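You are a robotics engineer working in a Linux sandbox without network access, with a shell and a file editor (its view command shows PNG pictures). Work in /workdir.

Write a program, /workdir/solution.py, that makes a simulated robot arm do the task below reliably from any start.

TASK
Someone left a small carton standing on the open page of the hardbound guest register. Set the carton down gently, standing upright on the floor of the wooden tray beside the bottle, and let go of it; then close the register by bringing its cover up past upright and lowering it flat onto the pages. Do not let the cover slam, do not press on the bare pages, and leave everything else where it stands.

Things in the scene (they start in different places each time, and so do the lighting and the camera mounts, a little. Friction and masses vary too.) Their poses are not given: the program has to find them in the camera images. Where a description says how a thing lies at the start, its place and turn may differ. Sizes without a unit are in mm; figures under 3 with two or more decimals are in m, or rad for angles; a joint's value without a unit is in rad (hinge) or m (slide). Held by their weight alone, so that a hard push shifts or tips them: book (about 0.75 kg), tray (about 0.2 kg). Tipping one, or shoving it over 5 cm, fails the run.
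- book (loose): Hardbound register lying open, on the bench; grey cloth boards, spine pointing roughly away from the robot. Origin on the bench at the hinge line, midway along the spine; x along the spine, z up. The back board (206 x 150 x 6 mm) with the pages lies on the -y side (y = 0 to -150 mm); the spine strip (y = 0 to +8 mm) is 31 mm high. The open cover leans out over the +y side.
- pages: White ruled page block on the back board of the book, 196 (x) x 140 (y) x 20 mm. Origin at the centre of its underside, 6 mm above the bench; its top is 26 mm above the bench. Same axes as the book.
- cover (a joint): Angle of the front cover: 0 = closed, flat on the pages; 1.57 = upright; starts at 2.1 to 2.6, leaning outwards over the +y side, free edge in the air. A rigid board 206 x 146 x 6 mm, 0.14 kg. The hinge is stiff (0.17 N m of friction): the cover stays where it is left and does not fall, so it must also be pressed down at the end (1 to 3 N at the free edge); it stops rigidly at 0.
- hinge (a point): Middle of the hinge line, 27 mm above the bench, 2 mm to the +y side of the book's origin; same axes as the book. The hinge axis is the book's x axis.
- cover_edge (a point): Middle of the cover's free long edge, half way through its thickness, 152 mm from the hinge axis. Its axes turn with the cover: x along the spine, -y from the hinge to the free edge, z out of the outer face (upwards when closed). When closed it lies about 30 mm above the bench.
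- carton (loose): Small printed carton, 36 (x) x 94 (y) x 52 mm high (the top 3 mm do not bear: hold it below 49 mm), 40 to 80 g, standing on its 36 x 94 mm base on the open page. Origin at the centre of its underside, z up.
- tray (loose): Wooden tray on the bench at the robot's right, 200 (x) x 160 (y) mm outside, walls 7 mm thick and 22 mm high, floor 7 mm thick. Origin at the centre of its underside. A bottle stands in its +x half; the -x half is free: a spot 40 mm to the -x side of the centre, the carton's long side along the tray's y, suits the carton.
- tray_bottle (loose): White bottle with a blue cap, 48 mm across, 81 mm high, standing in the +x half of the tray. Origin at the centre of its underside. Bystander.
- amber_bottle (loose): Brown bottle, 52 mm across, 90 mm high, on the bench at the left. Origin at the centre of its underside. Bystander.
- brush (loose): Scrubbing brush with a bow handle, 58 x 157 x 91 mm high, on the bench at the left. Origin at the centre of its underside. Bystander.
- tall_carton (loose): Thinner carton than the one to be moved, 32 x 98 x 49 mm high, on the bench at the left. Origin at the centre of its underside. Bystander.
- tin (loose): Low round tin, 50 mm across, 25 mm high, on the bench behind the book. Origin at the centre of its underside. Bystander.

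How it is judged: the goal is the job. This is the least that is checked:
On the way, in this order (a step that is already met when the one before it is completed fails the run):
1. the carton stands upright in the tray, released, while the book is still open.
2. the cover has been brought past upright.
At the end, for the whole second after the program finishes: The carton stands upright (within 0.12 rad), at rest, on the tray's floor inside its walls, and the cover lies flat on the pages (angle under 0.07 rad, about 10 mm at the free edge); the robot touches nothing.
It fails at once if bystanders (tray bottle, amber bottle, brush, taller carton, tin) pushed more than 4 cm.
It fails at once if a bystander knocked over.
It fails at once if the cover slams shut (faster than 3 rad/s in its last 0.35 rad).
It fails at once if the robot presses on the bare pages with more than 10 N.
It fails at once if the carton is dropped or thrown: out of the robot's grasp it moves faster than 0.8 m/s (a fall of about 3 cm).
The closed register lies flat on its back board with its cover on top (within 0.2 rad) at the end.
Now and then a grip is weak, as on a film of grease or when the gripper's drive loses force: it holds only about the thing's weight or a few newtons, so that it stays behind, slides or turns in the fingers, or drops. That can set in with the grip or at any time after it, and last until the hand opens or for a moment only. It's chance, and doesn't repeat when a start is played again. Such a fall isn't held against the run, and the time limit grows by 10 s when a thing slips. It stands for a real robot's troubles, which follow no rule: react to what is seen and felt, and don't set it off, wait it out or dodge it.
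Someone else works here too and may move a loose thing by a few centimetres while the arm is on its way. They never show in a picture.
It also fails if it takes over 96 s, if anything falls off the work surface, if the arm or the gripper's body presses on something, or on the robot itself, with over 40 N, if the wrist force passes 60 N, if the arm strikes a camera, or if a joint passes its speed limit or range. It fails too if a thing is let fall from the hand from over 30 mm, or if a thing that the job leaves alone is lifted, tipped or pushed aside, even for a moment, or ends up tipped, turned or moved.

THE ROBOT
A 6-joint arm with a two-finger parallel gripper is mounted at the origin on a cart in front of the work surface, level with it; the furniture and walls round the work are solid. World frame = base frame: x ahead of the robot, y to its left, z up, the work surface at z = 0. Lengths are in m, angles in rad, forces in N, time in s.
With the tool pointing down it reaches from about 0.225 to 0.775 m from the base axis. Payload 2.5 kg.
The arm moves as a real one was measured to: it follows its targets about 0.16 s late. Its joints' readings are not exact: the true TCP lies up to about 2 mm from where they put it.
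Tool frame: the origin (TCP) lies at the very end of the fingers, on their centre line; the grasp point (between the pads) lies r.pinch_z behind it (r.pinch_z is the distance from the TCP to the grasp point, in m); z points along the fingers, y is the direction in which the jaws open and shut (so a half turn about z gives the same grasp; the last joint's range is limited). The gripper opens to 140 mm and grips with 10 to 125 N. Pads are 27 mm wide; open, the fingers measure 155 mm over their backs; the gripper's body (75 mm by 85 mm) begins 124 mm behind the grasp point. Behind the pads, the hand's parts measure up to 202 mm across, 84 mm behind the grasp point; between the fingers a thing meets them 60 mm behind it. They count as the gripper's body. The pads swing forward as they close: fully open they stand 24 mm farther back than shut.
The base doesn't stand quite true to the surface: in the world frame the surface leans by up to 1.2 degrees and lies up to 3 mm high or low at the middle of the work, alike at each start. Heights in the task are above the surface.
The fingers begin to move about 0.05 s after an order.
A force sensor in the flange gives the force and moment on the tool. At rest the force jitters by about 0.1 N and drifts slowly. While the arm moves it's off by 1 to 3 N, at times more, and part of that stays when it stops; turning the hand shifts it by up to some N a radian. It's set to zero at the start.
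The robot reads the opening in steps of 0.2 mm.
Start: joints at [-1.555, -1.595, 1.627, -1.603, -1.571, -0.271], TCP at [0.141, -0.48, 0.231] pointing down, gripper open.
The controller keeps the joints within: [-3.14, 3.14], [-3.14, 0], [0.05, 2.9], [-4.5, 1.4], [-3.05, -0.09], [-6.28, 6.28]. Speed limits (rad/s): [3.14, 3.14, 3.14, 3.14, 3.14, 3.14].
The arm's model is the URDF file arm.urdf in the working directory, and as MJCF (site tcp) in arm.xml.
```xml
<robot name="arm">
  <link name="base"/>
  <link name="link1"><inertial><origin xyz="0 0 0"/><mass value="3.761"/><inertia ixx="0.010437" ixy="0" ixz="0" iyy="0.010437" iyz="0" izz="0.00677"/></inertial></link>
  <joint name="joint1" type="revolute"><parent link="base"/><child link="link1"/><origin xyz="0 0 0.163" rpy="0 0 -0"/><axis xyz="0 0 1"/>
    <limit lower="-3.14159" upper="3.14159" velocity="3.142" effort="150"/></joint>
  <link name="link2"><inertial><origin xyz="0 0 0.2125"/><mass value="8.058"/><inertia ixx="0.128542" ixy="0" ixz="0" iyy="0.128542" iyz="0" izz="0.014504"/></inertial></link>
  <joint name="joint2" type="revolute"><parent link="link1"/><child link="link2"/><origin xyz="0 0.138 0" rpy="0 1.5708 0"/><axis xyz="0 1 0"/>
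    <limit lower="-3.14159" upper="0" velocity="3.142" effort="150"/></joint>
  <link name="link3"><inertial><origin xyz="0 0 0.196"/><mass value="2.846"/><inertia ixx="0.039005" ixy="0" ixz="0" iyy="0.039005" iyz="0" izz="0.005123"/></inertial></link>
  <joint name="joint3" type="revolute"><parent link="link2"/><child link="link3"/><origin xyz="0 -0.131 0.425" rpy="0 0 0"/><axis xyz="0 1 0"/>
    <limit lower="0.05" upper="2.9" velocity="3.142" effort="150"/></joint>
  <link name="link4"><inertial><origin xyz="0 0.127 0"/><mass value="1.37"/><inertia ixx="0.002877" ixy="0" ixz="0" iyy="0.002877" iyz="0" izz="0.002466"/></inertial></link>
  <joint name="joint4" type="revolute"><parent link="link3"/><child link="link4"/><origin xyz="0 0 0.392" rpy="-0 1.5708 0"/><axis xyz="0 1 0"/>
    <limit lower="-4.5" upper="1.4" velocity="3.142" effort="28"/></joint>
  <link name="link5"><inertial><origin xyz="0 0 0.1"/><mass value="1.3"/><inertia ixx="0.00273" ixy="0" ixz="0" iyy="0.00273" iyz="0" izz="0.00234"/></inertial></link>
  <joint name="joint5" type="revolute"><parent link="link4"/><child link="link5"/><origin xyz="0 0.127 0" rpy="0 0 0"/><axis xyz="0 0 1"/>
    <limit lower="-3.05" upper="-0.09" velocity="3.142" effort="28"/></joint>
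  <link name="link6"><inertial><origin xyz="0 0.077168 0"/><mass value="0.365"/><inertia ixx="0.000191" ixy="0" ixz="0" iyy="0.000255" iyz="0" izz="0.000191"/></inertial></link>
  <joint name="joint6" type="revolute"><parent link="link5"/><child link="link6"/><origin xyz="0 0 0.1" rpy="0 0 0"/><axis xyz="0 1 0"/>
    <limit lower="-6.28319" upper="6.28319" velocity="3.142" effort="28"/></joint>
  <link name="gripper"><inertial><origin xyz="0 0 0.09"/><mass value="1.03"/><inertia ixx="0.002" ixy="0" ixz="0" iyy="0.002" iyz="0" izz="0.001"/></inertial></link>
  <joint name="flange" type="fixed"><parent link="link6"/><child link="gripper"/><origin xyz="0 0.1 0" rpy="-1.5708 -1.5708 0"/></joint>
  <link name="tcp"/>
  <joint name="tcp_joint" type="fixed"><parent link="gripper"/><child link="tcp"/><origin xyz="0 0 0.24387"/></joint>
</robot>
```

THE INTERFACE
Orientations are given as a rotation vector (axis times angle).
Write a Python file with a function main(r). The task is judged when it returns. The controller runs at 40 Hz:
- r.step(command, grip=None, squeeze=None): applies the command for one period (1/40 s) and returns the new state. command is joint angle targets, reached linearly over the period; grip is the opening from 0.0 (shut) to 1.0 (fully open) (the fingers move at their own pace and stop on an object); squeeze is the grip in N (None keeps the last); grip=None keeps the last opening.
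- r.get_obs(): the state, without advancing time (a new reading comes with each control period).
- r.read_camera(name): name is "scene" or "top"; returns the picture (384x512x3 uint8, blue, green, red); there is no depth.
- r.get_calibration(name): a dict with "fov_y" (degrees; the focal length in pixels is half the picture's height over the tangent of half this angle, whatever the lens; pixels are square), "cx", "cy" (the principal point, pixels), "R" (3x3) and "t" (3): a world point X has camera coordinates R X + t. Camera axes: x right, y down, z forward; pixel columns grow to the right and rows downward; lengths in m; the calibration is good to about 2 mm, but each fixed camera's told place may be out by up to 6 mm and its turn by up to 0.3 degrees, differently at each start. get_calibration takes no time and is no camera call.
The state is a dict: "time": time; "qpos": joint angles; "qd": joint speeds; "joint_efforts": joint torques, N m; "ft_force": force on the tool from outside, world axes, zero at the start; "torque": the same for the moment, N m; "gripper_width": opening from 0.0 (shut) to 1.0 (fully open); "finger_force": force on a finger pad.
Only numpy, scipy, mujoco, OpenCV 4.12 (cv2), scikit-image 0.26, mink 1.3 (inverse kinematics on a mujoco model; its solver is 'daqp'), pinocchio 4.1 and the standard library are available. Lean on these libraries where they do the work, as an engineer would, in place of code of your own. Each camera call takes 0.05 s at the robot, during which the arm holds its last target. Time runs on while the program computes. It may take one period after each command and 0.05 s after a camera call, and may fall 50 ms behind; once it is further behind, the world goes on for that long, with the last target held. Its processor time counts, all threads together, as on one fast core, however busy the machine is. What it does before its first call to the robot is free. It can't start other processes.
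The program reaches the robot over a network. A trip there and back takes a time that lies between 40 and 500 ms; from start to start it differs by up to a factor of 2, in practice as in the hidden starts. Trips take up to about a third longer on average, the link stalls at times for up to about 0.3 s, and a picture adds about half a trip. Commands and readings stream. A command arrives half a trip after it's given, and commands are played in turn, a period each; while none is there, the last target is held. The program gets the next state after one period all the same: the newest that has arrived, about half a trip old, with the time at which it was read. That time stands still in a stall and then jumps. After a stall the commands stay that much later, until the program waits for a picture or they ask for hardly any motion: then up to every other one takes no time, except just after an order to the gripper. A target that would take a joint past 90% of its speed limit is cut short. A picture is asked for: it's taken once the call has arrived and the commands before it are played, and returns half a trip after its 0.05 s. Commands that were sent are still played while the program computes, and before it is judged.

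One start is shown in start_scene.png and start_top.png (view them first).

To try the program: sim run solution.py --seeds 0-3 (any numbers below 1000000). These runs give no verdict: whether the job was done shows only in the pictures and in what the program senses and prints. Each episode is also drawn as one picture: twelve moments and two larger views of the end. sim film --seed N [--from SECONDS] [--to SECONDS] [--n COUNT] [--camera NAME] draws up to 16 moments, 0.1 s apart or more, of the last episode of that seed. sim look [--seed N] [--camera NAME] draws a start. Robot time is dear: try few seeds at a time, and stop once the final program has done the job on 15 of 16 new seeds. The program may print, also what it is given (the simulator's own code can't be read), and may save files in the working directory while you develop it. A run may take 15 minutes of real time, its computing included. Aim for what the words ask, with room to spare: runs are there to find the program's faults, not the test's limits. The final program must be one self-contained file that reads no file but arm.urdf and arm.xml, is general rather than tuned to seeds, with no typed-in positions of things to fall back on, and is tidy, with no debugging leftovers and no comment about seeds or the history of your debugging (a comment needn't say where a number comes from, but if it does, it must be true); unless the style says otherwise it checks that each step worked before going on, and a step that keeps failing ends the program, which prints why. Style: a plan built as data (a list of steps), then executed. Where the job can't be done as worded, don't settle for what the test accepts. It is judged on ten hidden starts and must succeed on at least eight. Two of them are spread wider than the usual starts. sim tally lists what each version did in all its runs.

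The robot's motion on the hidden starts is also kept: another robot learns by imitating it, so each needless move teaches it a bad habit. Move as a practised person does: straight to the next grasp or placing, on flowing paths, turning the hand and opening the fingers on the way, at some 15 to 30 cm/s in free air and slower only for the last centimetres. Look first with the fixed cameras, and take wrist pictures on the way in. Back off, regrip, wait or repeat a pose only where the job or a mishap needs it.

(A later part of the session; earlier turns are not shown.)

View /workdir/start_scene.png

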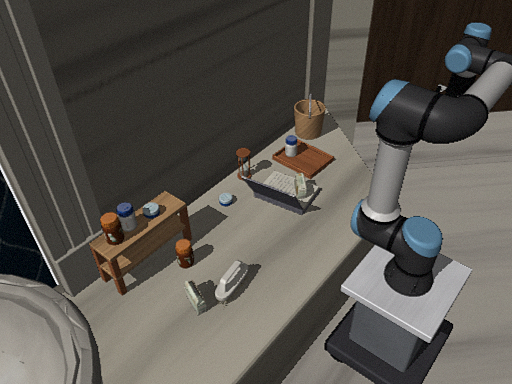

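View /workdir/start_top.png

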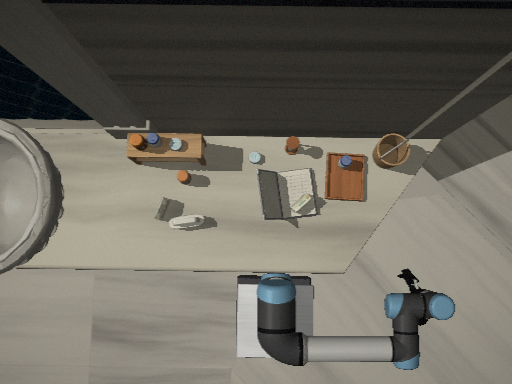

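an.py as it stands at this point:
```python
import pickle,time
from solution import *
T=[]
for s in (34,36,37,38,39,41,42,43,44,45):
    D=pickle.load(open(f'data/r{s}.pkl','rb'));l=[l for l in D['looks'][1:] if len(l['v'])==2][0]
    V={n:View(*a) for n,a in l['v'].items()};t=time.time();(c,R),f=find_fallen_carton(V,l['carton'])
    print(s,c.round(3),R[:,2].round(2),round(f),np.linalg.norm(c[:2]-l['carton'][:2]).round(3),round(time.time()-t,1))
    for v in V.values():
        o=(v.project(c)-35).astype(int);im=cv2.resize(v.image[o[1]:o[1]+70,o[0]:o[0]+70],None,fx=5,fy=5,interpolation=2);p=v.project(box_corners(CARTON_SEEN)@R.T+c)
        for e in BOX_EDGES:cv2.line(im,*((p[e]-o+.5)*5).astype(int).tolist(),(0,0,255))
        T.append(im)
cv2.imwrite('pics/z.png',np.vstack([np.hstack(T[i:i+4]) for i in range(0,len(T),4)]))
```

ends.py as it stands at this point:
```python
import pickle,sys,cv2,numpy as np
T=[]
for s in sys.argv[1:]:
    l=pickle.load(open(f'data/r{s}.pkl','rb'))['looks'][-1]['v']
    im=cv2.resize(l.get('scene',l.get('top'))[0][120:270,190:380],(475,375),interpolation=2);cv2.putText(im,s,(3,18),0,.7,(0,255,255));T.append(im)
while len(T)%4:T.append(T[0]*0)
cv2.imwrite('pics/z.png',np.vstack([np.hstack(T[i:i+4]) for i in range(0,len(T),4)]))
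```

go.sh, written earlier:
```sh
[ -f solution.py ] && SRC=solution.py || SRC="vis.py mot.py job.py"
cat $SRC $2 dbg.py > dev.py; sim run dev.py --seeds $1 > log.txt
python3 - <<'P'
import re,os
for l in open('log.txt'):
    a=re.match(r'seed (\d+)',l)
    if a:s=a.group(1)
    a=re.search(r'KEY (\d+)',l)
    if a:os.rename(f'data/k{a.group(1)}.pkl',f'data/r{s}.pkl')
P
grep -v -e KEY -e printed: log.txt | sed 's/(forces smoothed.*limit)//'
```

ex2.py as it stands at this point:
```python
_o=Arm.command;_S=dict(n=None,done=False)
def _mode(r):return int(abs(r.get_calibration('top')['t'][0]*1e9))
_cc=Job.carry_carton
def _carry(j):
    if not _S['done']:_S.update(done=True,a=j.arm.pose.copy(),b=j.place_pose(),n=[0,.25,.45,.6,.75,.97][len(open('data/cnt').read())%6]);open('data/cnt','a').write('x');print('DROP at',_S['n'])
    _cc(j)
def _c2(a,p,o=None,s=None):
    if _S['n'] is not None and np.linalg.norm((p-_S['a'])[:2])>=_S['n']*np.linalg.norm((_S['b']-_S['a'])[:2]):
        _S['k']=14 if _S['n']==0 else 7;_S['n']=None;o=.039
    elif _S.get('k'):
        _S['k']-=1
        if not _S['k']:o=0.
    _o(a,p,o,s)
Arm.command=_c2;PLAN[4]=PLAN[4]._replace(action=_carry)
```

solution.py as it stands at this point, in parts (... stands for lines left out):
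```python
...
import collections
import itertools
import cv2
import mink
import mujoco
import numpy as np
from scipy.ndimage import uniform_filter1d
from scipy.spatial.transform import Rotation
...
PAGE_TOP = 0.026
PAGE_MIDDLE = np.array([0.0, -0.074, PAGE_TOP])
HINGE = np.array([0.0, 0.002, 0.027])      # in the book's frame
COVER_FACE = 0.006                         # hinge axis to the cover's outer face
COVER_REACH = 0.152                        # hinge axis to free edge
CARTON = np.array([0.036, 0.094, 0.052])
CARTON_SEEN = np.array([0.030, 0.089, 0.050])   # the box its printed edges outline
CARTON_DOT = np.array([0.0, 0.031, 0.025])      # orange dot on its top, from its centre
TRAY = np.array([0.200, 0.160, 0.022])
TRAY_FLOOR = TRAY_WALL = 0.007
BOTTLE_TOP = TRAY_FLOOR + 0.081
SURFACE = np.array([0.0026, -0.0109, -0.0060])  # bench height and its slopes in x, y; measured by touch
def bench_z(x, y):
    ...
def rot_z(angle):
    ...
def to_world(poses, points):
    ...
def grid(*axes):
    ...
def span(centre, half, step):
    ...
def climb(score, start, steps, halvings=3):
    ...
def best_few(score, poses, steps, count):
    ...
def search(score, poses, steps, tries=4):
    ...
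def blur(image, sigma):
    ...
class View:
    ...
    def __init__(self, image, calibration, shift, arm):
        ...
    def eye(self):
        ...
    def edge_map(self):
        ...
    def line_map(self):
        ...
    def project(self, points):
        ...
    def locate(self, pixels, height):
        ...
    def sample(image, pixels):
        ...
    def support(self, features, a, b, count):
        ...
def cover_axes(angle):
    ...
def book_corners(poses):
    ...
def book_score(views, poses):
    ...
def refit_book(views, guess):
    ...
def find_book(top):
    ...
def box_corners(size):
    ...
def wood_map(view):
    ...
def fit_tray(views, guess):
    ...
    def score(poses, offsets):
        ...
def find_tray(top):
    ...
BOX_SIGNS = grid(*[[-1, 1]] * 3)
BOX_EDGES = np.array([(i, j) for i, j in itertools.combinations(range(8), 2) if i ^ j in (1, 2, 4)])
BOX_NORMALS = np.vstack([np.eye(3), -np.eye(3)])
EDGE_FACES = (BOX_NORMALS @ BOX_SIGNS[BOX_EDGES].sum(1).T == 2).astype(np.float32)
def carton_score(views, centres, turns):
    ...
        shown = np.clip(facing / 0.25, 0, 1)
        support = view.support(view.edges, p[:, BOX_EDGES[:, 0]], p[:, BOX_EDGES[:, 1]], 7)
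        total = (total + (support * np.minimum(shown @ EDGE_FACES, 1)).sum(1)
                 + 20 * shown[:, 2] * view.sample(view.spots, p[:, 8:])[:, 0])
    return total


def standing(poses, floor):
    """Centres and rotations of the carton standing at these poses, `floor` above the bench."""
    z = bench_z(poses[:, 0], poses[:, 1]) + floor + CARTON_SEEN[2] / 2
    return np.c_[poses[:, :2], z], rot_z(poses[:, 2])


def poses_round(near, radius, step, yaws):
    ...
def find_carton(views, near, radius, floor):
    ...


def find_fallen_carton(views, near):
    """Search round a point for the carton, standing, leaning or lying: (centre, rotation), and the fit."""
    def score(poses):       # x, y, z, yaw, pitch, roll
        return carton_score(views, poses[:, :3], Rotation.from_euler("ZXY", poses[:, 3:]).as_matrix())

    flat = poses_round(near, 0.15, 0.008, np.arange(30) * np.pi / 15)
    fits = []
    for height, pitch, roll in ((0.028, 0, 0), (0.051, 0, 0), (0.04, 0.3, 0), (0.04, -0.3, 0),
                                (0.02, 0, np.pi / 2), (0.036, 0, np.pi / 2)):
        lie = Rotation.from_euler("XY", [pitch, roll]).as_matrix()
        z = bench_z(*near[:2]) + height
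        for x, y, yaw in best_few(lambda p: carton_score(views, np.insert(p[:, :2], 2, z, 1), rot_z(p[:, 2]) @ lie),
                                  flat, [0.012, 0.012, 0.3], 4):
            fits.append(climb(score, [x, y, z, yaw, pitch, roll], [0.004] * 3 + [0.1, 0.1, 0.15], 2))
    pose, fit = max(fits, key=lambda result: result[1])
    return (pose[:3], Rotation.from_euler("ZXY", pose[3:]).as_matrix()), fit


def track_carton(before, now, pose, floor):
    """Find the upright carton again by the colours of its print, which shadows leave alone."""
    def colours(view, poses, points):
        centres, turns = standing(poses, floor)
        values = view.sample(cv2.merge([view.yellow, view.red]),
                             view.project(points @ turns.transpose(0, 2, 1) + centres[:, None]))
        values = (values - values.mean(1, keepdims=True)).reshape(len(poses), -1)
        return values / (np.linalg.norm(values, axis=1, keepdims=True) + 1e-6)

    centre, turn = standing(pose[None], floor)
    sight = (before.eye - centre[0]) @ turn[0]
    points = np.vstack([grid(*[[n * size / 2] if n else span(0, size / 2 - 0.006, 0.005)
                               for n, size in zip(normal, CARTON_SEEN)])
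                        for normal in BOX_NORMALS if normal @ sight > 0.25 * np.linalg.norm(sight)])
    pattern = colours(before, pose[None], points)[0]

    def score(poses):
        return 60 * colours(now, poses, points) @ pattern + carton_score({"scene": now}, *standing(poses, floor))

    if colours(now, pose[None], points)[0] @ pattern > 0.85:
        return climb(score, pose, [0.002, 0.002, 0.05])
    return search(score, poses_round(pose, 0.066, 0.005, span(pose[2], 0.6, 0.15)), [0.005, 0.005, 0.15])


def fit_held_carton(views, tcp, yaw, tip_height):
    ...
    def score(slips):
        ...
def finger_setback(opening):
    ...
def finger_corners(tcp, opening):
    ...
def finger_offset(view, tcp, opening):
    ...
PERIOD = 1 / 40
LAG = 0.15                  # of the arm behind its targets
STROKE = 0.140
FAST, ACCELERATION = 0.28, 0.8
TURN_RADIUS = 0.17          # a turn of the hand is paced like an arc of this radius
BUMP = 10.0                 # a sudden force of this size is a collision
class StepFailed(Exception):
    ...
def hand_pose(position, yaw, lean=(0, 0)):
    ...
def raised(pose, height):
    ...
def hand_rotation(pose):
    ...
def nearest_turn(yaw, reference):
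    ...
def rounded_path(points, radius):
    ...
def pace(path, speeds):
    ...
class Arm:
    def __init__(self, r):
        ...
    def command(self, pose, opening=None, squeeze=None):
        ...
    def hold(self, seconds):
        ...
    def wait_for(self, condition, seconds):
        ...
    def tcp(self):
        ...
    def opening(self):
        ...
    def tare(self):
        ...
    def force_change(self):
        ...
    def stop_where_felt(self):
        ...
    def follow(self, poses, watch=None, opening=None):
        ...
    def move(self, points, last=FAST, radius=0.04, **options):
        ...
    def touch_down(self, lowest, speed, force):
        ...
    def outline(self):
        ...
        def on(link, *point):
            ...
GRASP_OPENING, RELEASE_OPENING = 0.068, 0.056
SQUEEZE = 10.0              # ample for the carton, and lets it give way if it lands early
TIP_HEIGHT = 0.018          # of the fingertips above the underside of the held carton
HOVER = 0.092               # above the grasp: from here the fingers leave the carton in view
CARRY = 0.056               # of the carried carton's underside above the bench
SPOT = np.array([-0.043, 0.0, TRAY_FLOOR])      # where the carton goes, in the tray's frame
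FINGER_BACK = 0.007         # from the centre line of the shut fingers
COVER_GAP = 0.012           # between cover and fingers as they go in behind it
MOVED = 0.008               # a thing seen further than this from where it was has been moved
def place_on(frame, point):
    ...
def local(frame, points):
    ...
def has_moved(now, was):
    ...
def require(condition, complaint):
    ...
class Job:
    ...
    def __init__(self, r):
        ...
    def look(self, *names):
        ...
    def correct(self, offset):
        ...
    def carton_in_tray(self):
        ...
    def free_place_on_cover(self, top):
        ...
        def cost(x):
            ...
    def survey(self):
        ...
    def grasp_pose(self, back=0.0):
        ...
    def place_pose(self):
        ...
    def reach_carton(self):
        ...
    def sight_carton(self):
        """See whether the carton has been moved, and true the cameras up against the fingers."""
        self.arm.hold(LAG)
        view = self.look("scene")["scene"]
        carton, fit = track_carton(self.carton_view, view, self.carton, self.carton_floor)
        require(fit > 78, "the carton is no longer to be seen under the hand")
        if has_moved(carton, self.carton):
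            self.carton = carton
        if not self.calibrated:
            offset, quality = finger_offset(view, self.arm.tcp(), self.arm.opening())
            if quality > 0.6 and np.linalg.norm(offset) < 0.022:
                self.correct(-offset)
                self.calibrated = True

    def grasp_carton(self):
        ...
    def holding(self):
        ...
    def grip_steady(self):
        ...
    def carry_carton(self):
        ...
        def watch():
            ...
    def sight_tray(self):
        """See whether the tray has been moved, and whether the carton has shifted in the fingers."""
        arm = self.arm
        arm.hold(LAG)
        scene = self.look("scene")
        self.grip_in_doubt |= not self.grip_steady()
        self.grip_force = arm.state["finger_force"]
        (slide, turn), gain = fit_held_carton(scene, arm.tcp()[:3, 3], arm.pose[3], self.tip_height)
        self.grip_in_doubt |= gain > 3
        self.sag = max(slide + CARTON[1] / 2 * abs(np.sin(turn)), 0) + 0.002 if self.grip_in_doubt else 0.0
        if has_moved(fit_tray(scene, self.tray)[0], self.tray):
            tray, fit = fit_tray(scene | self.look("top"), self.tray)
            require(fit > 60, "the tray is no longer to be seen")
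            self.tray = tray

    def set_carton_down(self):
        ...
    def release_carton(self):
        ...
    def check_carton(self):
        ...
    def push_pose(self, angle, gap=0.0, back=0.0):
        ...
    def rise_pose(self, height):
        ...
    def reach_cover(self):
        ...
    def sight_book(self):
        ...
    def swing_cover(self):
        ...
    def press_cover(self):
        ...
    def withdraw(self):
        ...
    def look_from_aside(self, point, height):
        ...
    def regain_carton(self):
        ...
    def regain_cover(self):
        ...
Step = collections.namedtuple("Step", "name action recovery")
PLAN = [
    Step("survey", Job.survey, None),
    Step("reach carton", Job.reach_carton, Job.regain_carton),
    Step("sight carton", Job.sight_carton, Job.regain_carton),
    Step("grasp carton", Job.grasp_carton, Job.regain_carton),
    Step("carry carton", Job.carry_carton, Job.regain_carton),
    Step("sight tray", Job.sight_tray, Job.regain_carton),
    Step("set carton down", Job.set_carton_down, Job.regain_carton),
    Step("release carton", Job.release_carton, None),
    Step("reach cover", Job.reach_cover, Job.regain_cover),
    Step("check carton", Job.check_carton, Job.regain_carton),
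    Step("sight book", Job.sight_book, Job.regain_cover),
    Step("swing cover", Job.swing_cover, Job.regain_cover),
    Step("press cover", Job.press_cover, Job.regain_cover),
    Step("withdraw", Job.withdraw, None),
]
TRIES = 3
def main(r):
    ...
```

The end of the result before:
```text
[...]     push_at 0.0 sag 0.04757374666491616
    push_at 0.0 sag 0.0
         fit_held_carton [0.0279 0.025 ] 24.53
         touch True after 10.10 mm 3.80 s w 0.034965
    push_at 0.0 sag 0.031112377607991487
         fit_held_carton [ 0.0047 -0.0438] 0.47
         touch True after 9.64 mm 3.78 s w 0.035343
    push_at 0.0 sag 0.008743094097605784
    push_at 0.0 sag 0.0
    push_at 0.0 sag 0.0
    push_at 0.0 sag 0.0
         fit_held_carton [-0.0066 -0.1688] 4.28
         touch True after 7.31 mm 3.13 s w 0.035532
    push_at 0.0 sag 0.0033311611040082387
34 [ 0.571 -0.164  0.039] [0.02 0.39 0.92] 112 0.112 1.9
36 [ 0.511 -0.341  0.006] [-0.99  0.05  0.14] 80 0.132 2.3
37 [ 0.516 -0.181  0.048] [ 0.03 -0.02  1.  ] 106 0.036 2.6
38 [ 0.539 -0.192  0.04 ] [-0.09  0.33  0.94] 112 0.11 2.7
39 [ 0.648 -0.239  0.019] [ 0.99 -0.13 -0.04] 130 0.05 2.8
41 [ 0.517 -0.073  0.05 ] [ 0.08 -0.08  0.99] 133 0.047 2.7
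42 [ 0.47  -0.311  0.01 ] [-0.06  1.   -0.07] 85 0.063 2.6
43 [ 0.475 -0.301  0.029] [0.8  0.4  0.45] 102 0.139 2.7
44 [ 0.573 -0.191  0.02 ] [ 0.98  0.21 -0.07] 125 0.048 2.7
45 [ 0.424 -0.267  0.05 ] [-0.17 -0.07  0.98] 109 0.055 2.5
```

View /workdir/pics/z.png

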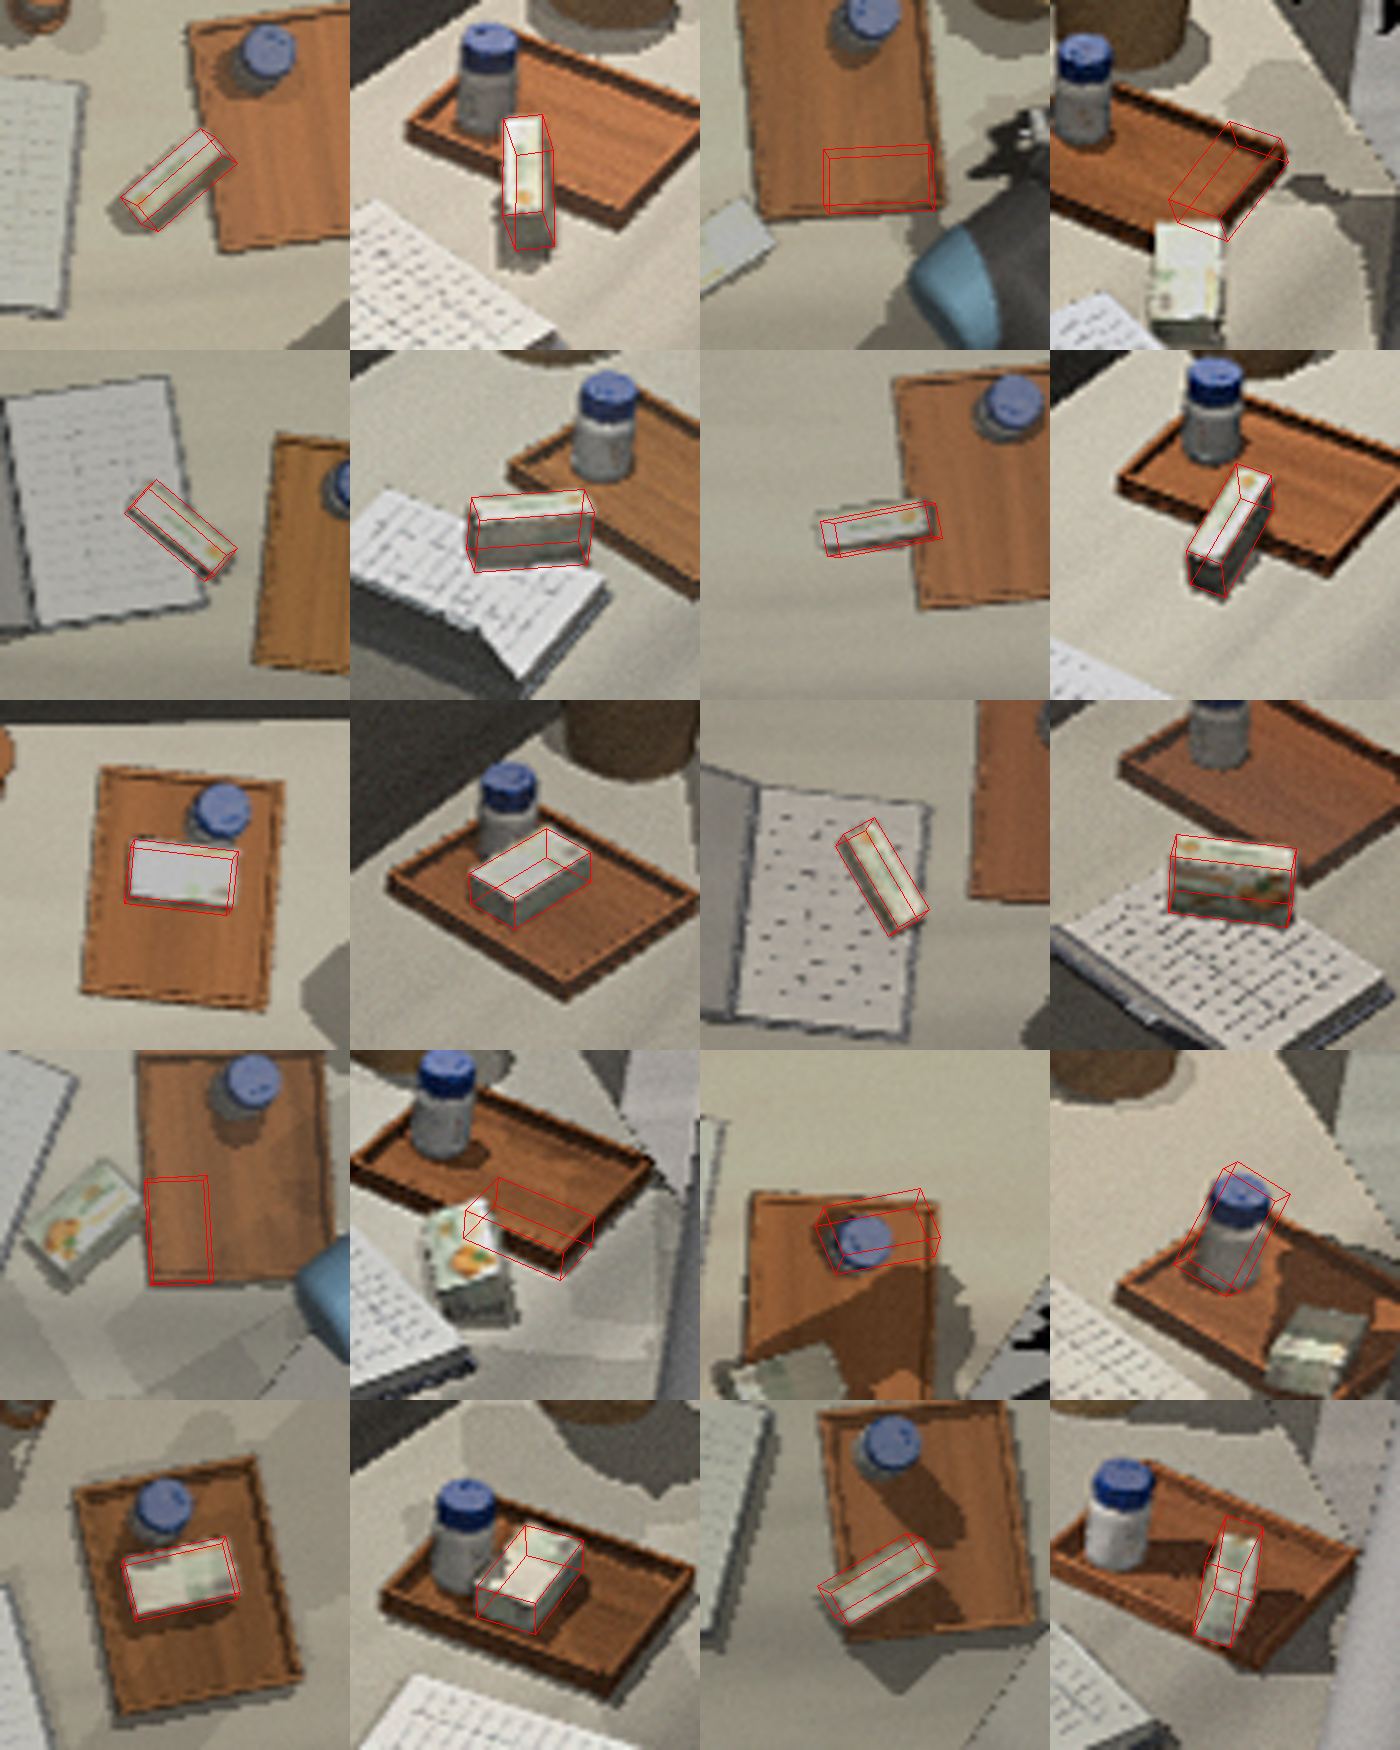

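```bash
cd /workdir; python3 - <<'E'
s=open('solution.py').read()
def rep(a,b):
    global s
    assert a in s,a
    s=s.replace(a,b)
rep('''    def score(poses):       # x, y, z, yaw, pitch, roll
''','''    top = views["top"]
    foreign = blur(((wood_map(top) > 0.5) | (top.yellow < -0.2)).astype(np.float32), 2.5)   # tray, bottle's cap

    def score(poses):       # x, y, z, yaw, pitch, roll
''')
rep('''np.arange(30) * np.pi / 15)
''','''[0.05])
    flat = flat[top.sample(foreign, top.project(flat[None]))[0] < 0.35]
    flat = np.vstack([flat * [1, 1, 0] + [0, 0, yaw] for yaw in np.arange(30) * np.pi / 15])
''')
rep("    flat = poses_round(near, 0.15","    places = poses_round(near, 0.15");rep("flat = flat[top.sample(foreign, top.project(flat[None]))","places = places[top.sample(foreign, top.project(places[None]))");rep("[flat * [1","[places * [1")
rep("def standing(poses, floor):","def standing(poses, floor, lean=(0, 0)):")
rep("return np.c_[poses[:, :2], z], rot_z(poses[:, 2])","return np.c_[poses[:, :2], z], Rotation.from_rotvec([*lean, 0]).as_matrix() @ rot_z(poses[:, 2])")
rep("def track_carton(before, now, pose, floor):","def track_carton(before, now, pose, floor, lean):")
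rep("= standing(poses, floor)","= standing(poses, floor, lean)");rep("standing(pose[None], floor)","standing(pose[None], floor, lean)")
rep('''        return 60 * colours(now, poses, points) @ pattern + carton_score({"scene": now}, *standing(poses, floor))''','''        outline = carton_score({"scene": now}, *standing(poses, floor, lean))
        return outline + 60 * colours(now, poses, points) @ pattern''')
rep("self.carton, self.carton_floor)","self.carton, self.carton_floor, self.carton_lean)")
rep("Find the upright carton again","Find the carton again")
rep('''        self.grip_in_doubt |= gain > 3
        self.sag = max(slide + CARTON[1] / 2 * abs(np.sin(turn)), 0) + 0.002 if self.grip_in_doubt else 0.0
''','''        self.sag = 0.004 if self.grip_in_doubt else 0.0
        if gain > 3:
            self.grip_in_doubt = True
            self.sag = max(slide + CARTON[1] / 2 * min(abs(turn), 0.3), 0) + 0.001
''')
open('solution.py','w').write(s)
E
OMP_NUM_THREADS=1 python3 an.py
sed -i 's/\[0,.25,.45,.6,.75,.97\]/[.6,.75,.3,.75,.1,.1]/' ex2.py; : > data/cnt; bash go.sh 34,38,45,46 ex2.py | grep -E '^seed.*(ran|stop)|peaks|failed|Stopp|DROP|Done|rror|track|held|w 0.03'
cat > ex3.py <<'E'
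_rng=np.random.default_rng()
def _d(a=.035):
    u=_rng.uniform(0,6.28);return np.array([a*np.cos(u),a*np.sin(u),_rng.uniform(-.15,.15)])
def _survey(j):
    j.survey();j.reach_carton();j.sight_carton();j.grasp_carton();a=j.arm
    d=place_on(j.book,PAGE_MIDDLE)[:2]-j.carton[:2];d*=.037/np.linalg.norm(d);p=a.pose+[*d,.001,_rng.choice([-.3,.3]),0,0];print('MOVE carton to',p[:2])
    a.move([raised(a.pose,.01),raised(p,.01),p],last=.01);a.hold(.3);j.release_carton();a.move([raised(p,.09)])
def _carry(j):
    print('MOVE tray is',j.tray);j.tray=j.tray+_d()*[.6,1,1];j.carry_carton()
def _cover(j):
    print('MOVE book is',j.book);j.book[:3]+=_d();j.push_at=_rng.choice([-.05,.05]);j.reach_cover()
for i,f in((0,_survey),(4,_carry),(8,_cover)):PLAN[i]=PLAN[i]._replace(action=f)
E
bash go.sh 47-52 ex3.py | grep -E '^seed.*(ran|stop)|peaks|failed|Stopp|MOVE|Done|rror|track|fit_tray|refit'; sim tally | tail -3;python3 ends.py 34 38 $(seq 45 52)
```

View /workdir/pics/z.png

```text
34 [ 0.571 -0.164  0.039] [0.02 0.39 0.92] 112 0.112 2.2
36 [ 0.453 -0.198  0.022] [ 0.86  0.44 -0.25] 83 0.048 2.4
37 [ 0.516 -0.18   0.049] [ 0.01 -0.04  1.  ] 106 0.037 2.4
38 [ 0.539 -0.192  0.04 ] [-0.09  0.33  0.94] 112 0.11 1.9
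39 [ 0.648 -0.239  0.019] [ 0.99 -0.13 -0.04] 130 0.05 2.3
41 [ 0.517 -0.073  0.05 ] [ 0.08 -0.08  0.99] 133 0.047 2.2
42 [ 0.473 -0.234  0.027] [-0.67 -0.55  0.5 ] 79 0.024 2.3
43 [ 0.341 -0.214  0.038] [-0.91 -0.3   0.29] 93 0.03 2.3
44 [ 0.573 -0.191  0.02 ] [ 0.98  0.21 -0.07] 125 0.048 2.2
45 [ 0.424 -0.267  0.05 ] [-0.17 -0.07  0.98] 109 0.055 2.2
seed 34: ran (12.83 s, 1.6 s of it while the program computed)
  peaks : {'wrist_N': 3.1, 'joint_speed': 0.4}
         track_carton [ 0.5897 -0.0418  1.6703] 115.10
    DROP at 0.3
    'carry carton' failed: the carton slipped from the fingers
    Stopping: the carton has fallen over, and this program cannot stand it up
seed 38: ran (31.24 s, 1.79 s of it while the program computed)
  peaks : {'wrist_N': 7.91, 'joint_speed': 0.48}
         track_carton [0.5353 0.0545 1.932 ] 122.53
    DROP at 0.75
    'sight tray' failed: the carton slipped from the fingers
         track_carton [ 0.5337 -0.1899  2.8829] 83.64
         fit_held_carton [0.003 0.15 ] 1.10
         touch True after -1.92 mm 0.23 s w 0.038745
    Done: the carton stands in the tray and the register is shut.
seed 45: ran (27.66 s, 1.65 s of it while the program computed)
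  peaks : {'wrist_N': 7.49, 'joint_speed': 0.34}
         track_carton [ 0.4832 -0.0869  4.5209] 108.13
    DROP at 0.6
    'carry carton' failed: the carton slipped from the fingers
         track_carton [ 0.4259 -0.2156 -2.8207] 116.14
         fit_held_carton [ 0.003 -0.1  ] 0.70
         touch True after 1.68 mm 0.97 s w 0.035343
    Done: the carton stands in the tray and the register is shut.
seed 46: ran (29.22 s, 1.5 s of it while the program computed)
  peaks : {'wrist_N': 13.68, 'joint_speed': 0.45}
         track_carton [ 0.4969 -0.0663  4.6275] 104.74
    DROP at 0.75
    'sight tray' failed: the carton slipped from the fingers
         track_carton [ 0.4039 -0.1945  3.0761] 94.20
         fit_held_carton [0.0088 0.0188] 1.79
         touch True after -0.90 mm 0.31 s w 0.035721
    Done: the carton stands in the tray and the register is shut.
seed 47: ran (28.52 s, 0.62 s of it while the program computed)
  peaks : {'wrist_N': 8.04, 'joint_speed': 0.36}
         fit_tray [ 0.4905 -0.3005  0.0305] 95.31
         track_carton [ 0.507  -0.0675  1.5238] 111.27
    MOVE carton to [ 0.5027 -0.1013]
         track_carton [ 0.5034 -0.0975  1.2144] 108.73
    MOVE tray is [ 0.4841 -0.2912  0.0205]
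         fit_tray [ 0.4817 -0.2941  0.0397] 61.41
         fit_tray [ 0.4835 -0.2934  0.0347] 108.62
    MOVE book is [ 0.5044 -0.0174 -0.0281  2.3625]
         fit_tray [ 0.484  -0.2911  0.0247] 119.13
         refit_book [ 0.5045 -0.0174 -0.03    2.3625] 75.33
         refit_book [ 0.5036 -0.017  -0.0332  2.3625] 147.05
    Done: the carton stands in the tray and the register is shut.
seed 48: ran (30.55 s, 0.59 s of it while the program computed)
  peaks : {'wrist_N': 36.58, 'joint_speed': 0.64}
         fit_tray [ 0.5979 -0.2648  0.0036] 113.44
         track_carton [0.5435 0.021  4.5528] 120.85
    MOVE carton to [0.5085 0.0085]
         track_carton [0.5125 0.0134 4.8715] 128.08
    MOVE tray is [ 0.5907 -0.2573 -0.0039]
         fit_tray [ 0.5949 -0.2556  0.0041] 94.49
         fit_tray [ 0.5926 -0.2573 -0.0009] 139.36
    MOVE book is [ 0.518   0.088  -0.0219  2.4675]
         fit_tray [ 0.5911 -0.2573 -0.0109] 119.66
         refit_book [ 0.5181  0.088  -0.0239  2.4675] 71.11
         refit_book [ 0.5184  0.0908 -0.0239  2.4675] 159.25
    Done: the carton stands in the tray and the register is shut.
seed 49: ran (26.12 s, 0.62 s of it while the program computed)
  peaks : {'wrist_N': 9.15, 'joint_speed': 0.61}
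         fit_tray [ 0.4523 -0.1603 -0.0275] 91.87
         track_carton [0.4914 0.0106 4.9996] 114.25
    MOVE carton to [0.4701 0.0408]
         track_carton [0.4682 0.0426 5.3027] 120.33
    MOVE tray is [ 0.4446 -0.164  -0.0575]
         fit_tray [ 0.4496 -0.1639 -0.0374] 65.50
         fit_tray [ 0.4481 -0.1647 -0.0424] 111.77
    MOVE book is [ 0.4755  0.108  -0.0219  2.3275]
         fit_tray [ 0.4446 -0.1642 -0.0574] 97.07
         refit_book [ 0.4755  0.1079 -0.0168  2.3275] 53.89
         refit_book [ 0.4758  0.1085 -0.0075  2.3275] 139.27
    Done: the carton stands in the tray and the register is shut.
seed 50: ran (26.34 s, 0.62 s of it while the program computed)
  peaks : {'wrist_N': 5.52, 'joint_speed': 0.45}
         fit_tray [ 0.4738 -0.2506 -0.0657] 80.99
         track_carton [ 0.4767 -0.0108  4.3489] 119.09
    MOVE carton to [0.5103 0.0149]
         track_carton [0.5121 0.017  4.0677] 108.50
    MOVE tray is [ 0.4703 -0.2488 -0.0707]
         fit_tray [ 0.4738 -0.2499 -0.0697] 62.52
         fit_tray [ 0.4718 -0.2494 -0.0647] 127.63
    MOVE book is [0.4623 0.071  0.5406 2.265 ]
         fit_tray [ 0.4703 -0.2489 -0.0697] 113.01
         refit_book [0.4624 0.0707 0.5434 2.265 ] 75.49
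         refit_book [0.4627 0.071  0.5434 2.265 ] 117.93
    Done: the carton stands in the tray and the register is shut.
seed 51: ran (27.48 s, 0.67 s of it while the program computed)
  peaks : {'wrist_N': 7.93, 'joint_speed': 0.65}
         fit_tray [ 0.4709 -0.2661 -0.1199] 83.64
         track_carton [ 0.43   -0.057   4.7857] 124.58
    MOVE carton to [ 0.4336 -0.0204]
         track_carton [ 0.4338 -0.0186  4.4607] 128.38
    MOVE tray is [ 0.475  -0.2648 -0.1374]
         fit_tray [ 0.4786 -0.2671 -0.14  ] 67.85
         fit_tray [ 0.4766 -0.2663 -0.14  ] 125.13
    MOVE book is [0.4292 0.0333 0.0656 2.29  ]
         fit_tray [ 0.4751 -0.2648 -0.135 ] 127.10
         refit_book [0.429  0.0335 0.0682 2.29  ] 60.60
         refit_book [0.4299 0.0335 0.0807 2.29  ] 144.36
    Done: the carton stands in the tray and the register is shut.
seed 52: ran (28.56 s, 0.53 s of it while the program computed)
  peaks : {'wrist_N': 9.83, 'joint_speed': 0.6}
         fit_tray [ 0.541  -0.2981 -0.1425] 112.13
         track_carton [ 0.4487 -0.067   4.9929] 111.15
    MOVE carton to [ 0.4157 -0.0751]
         track_carton [ 0.4142 -0.074   4.6742] 114.34
    MOVE tray is [ 0.5423 -0.296  -0.155 ]
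         fit_tray [ 0.543  -0.294  -0.1461] 93.40
         fit_tray [ 0.5428 -0.295  -0.1536] 143.06
    MOVE book is [0.4228 0.0018 0.     2.22  ]
         fit_tray [ 0.5423 -0.2957 -0.1561] 108.09
         refit_book [ 0.4231  0.0019 -0.0005  2.22  ] 76.75
         refit_book [ 0.4228  0.0029 -0.0161  2.22  ] 128.77
    Done: the carton stands in the tray and the register is shut.
version 10, dev.py: 4 runs, on seeds 34,38,45-46; peak wrist force 14 N, highest fall 33 mm, largest shift of a thing to be left alone 0 mm
version 11, dev.py: 6 runs, on seeds 47-52; peak wrist force 37 N, highest fall 0 mm, largest shift of a thing to be left alone 0 mm
The program as it stands hasn't run.
```

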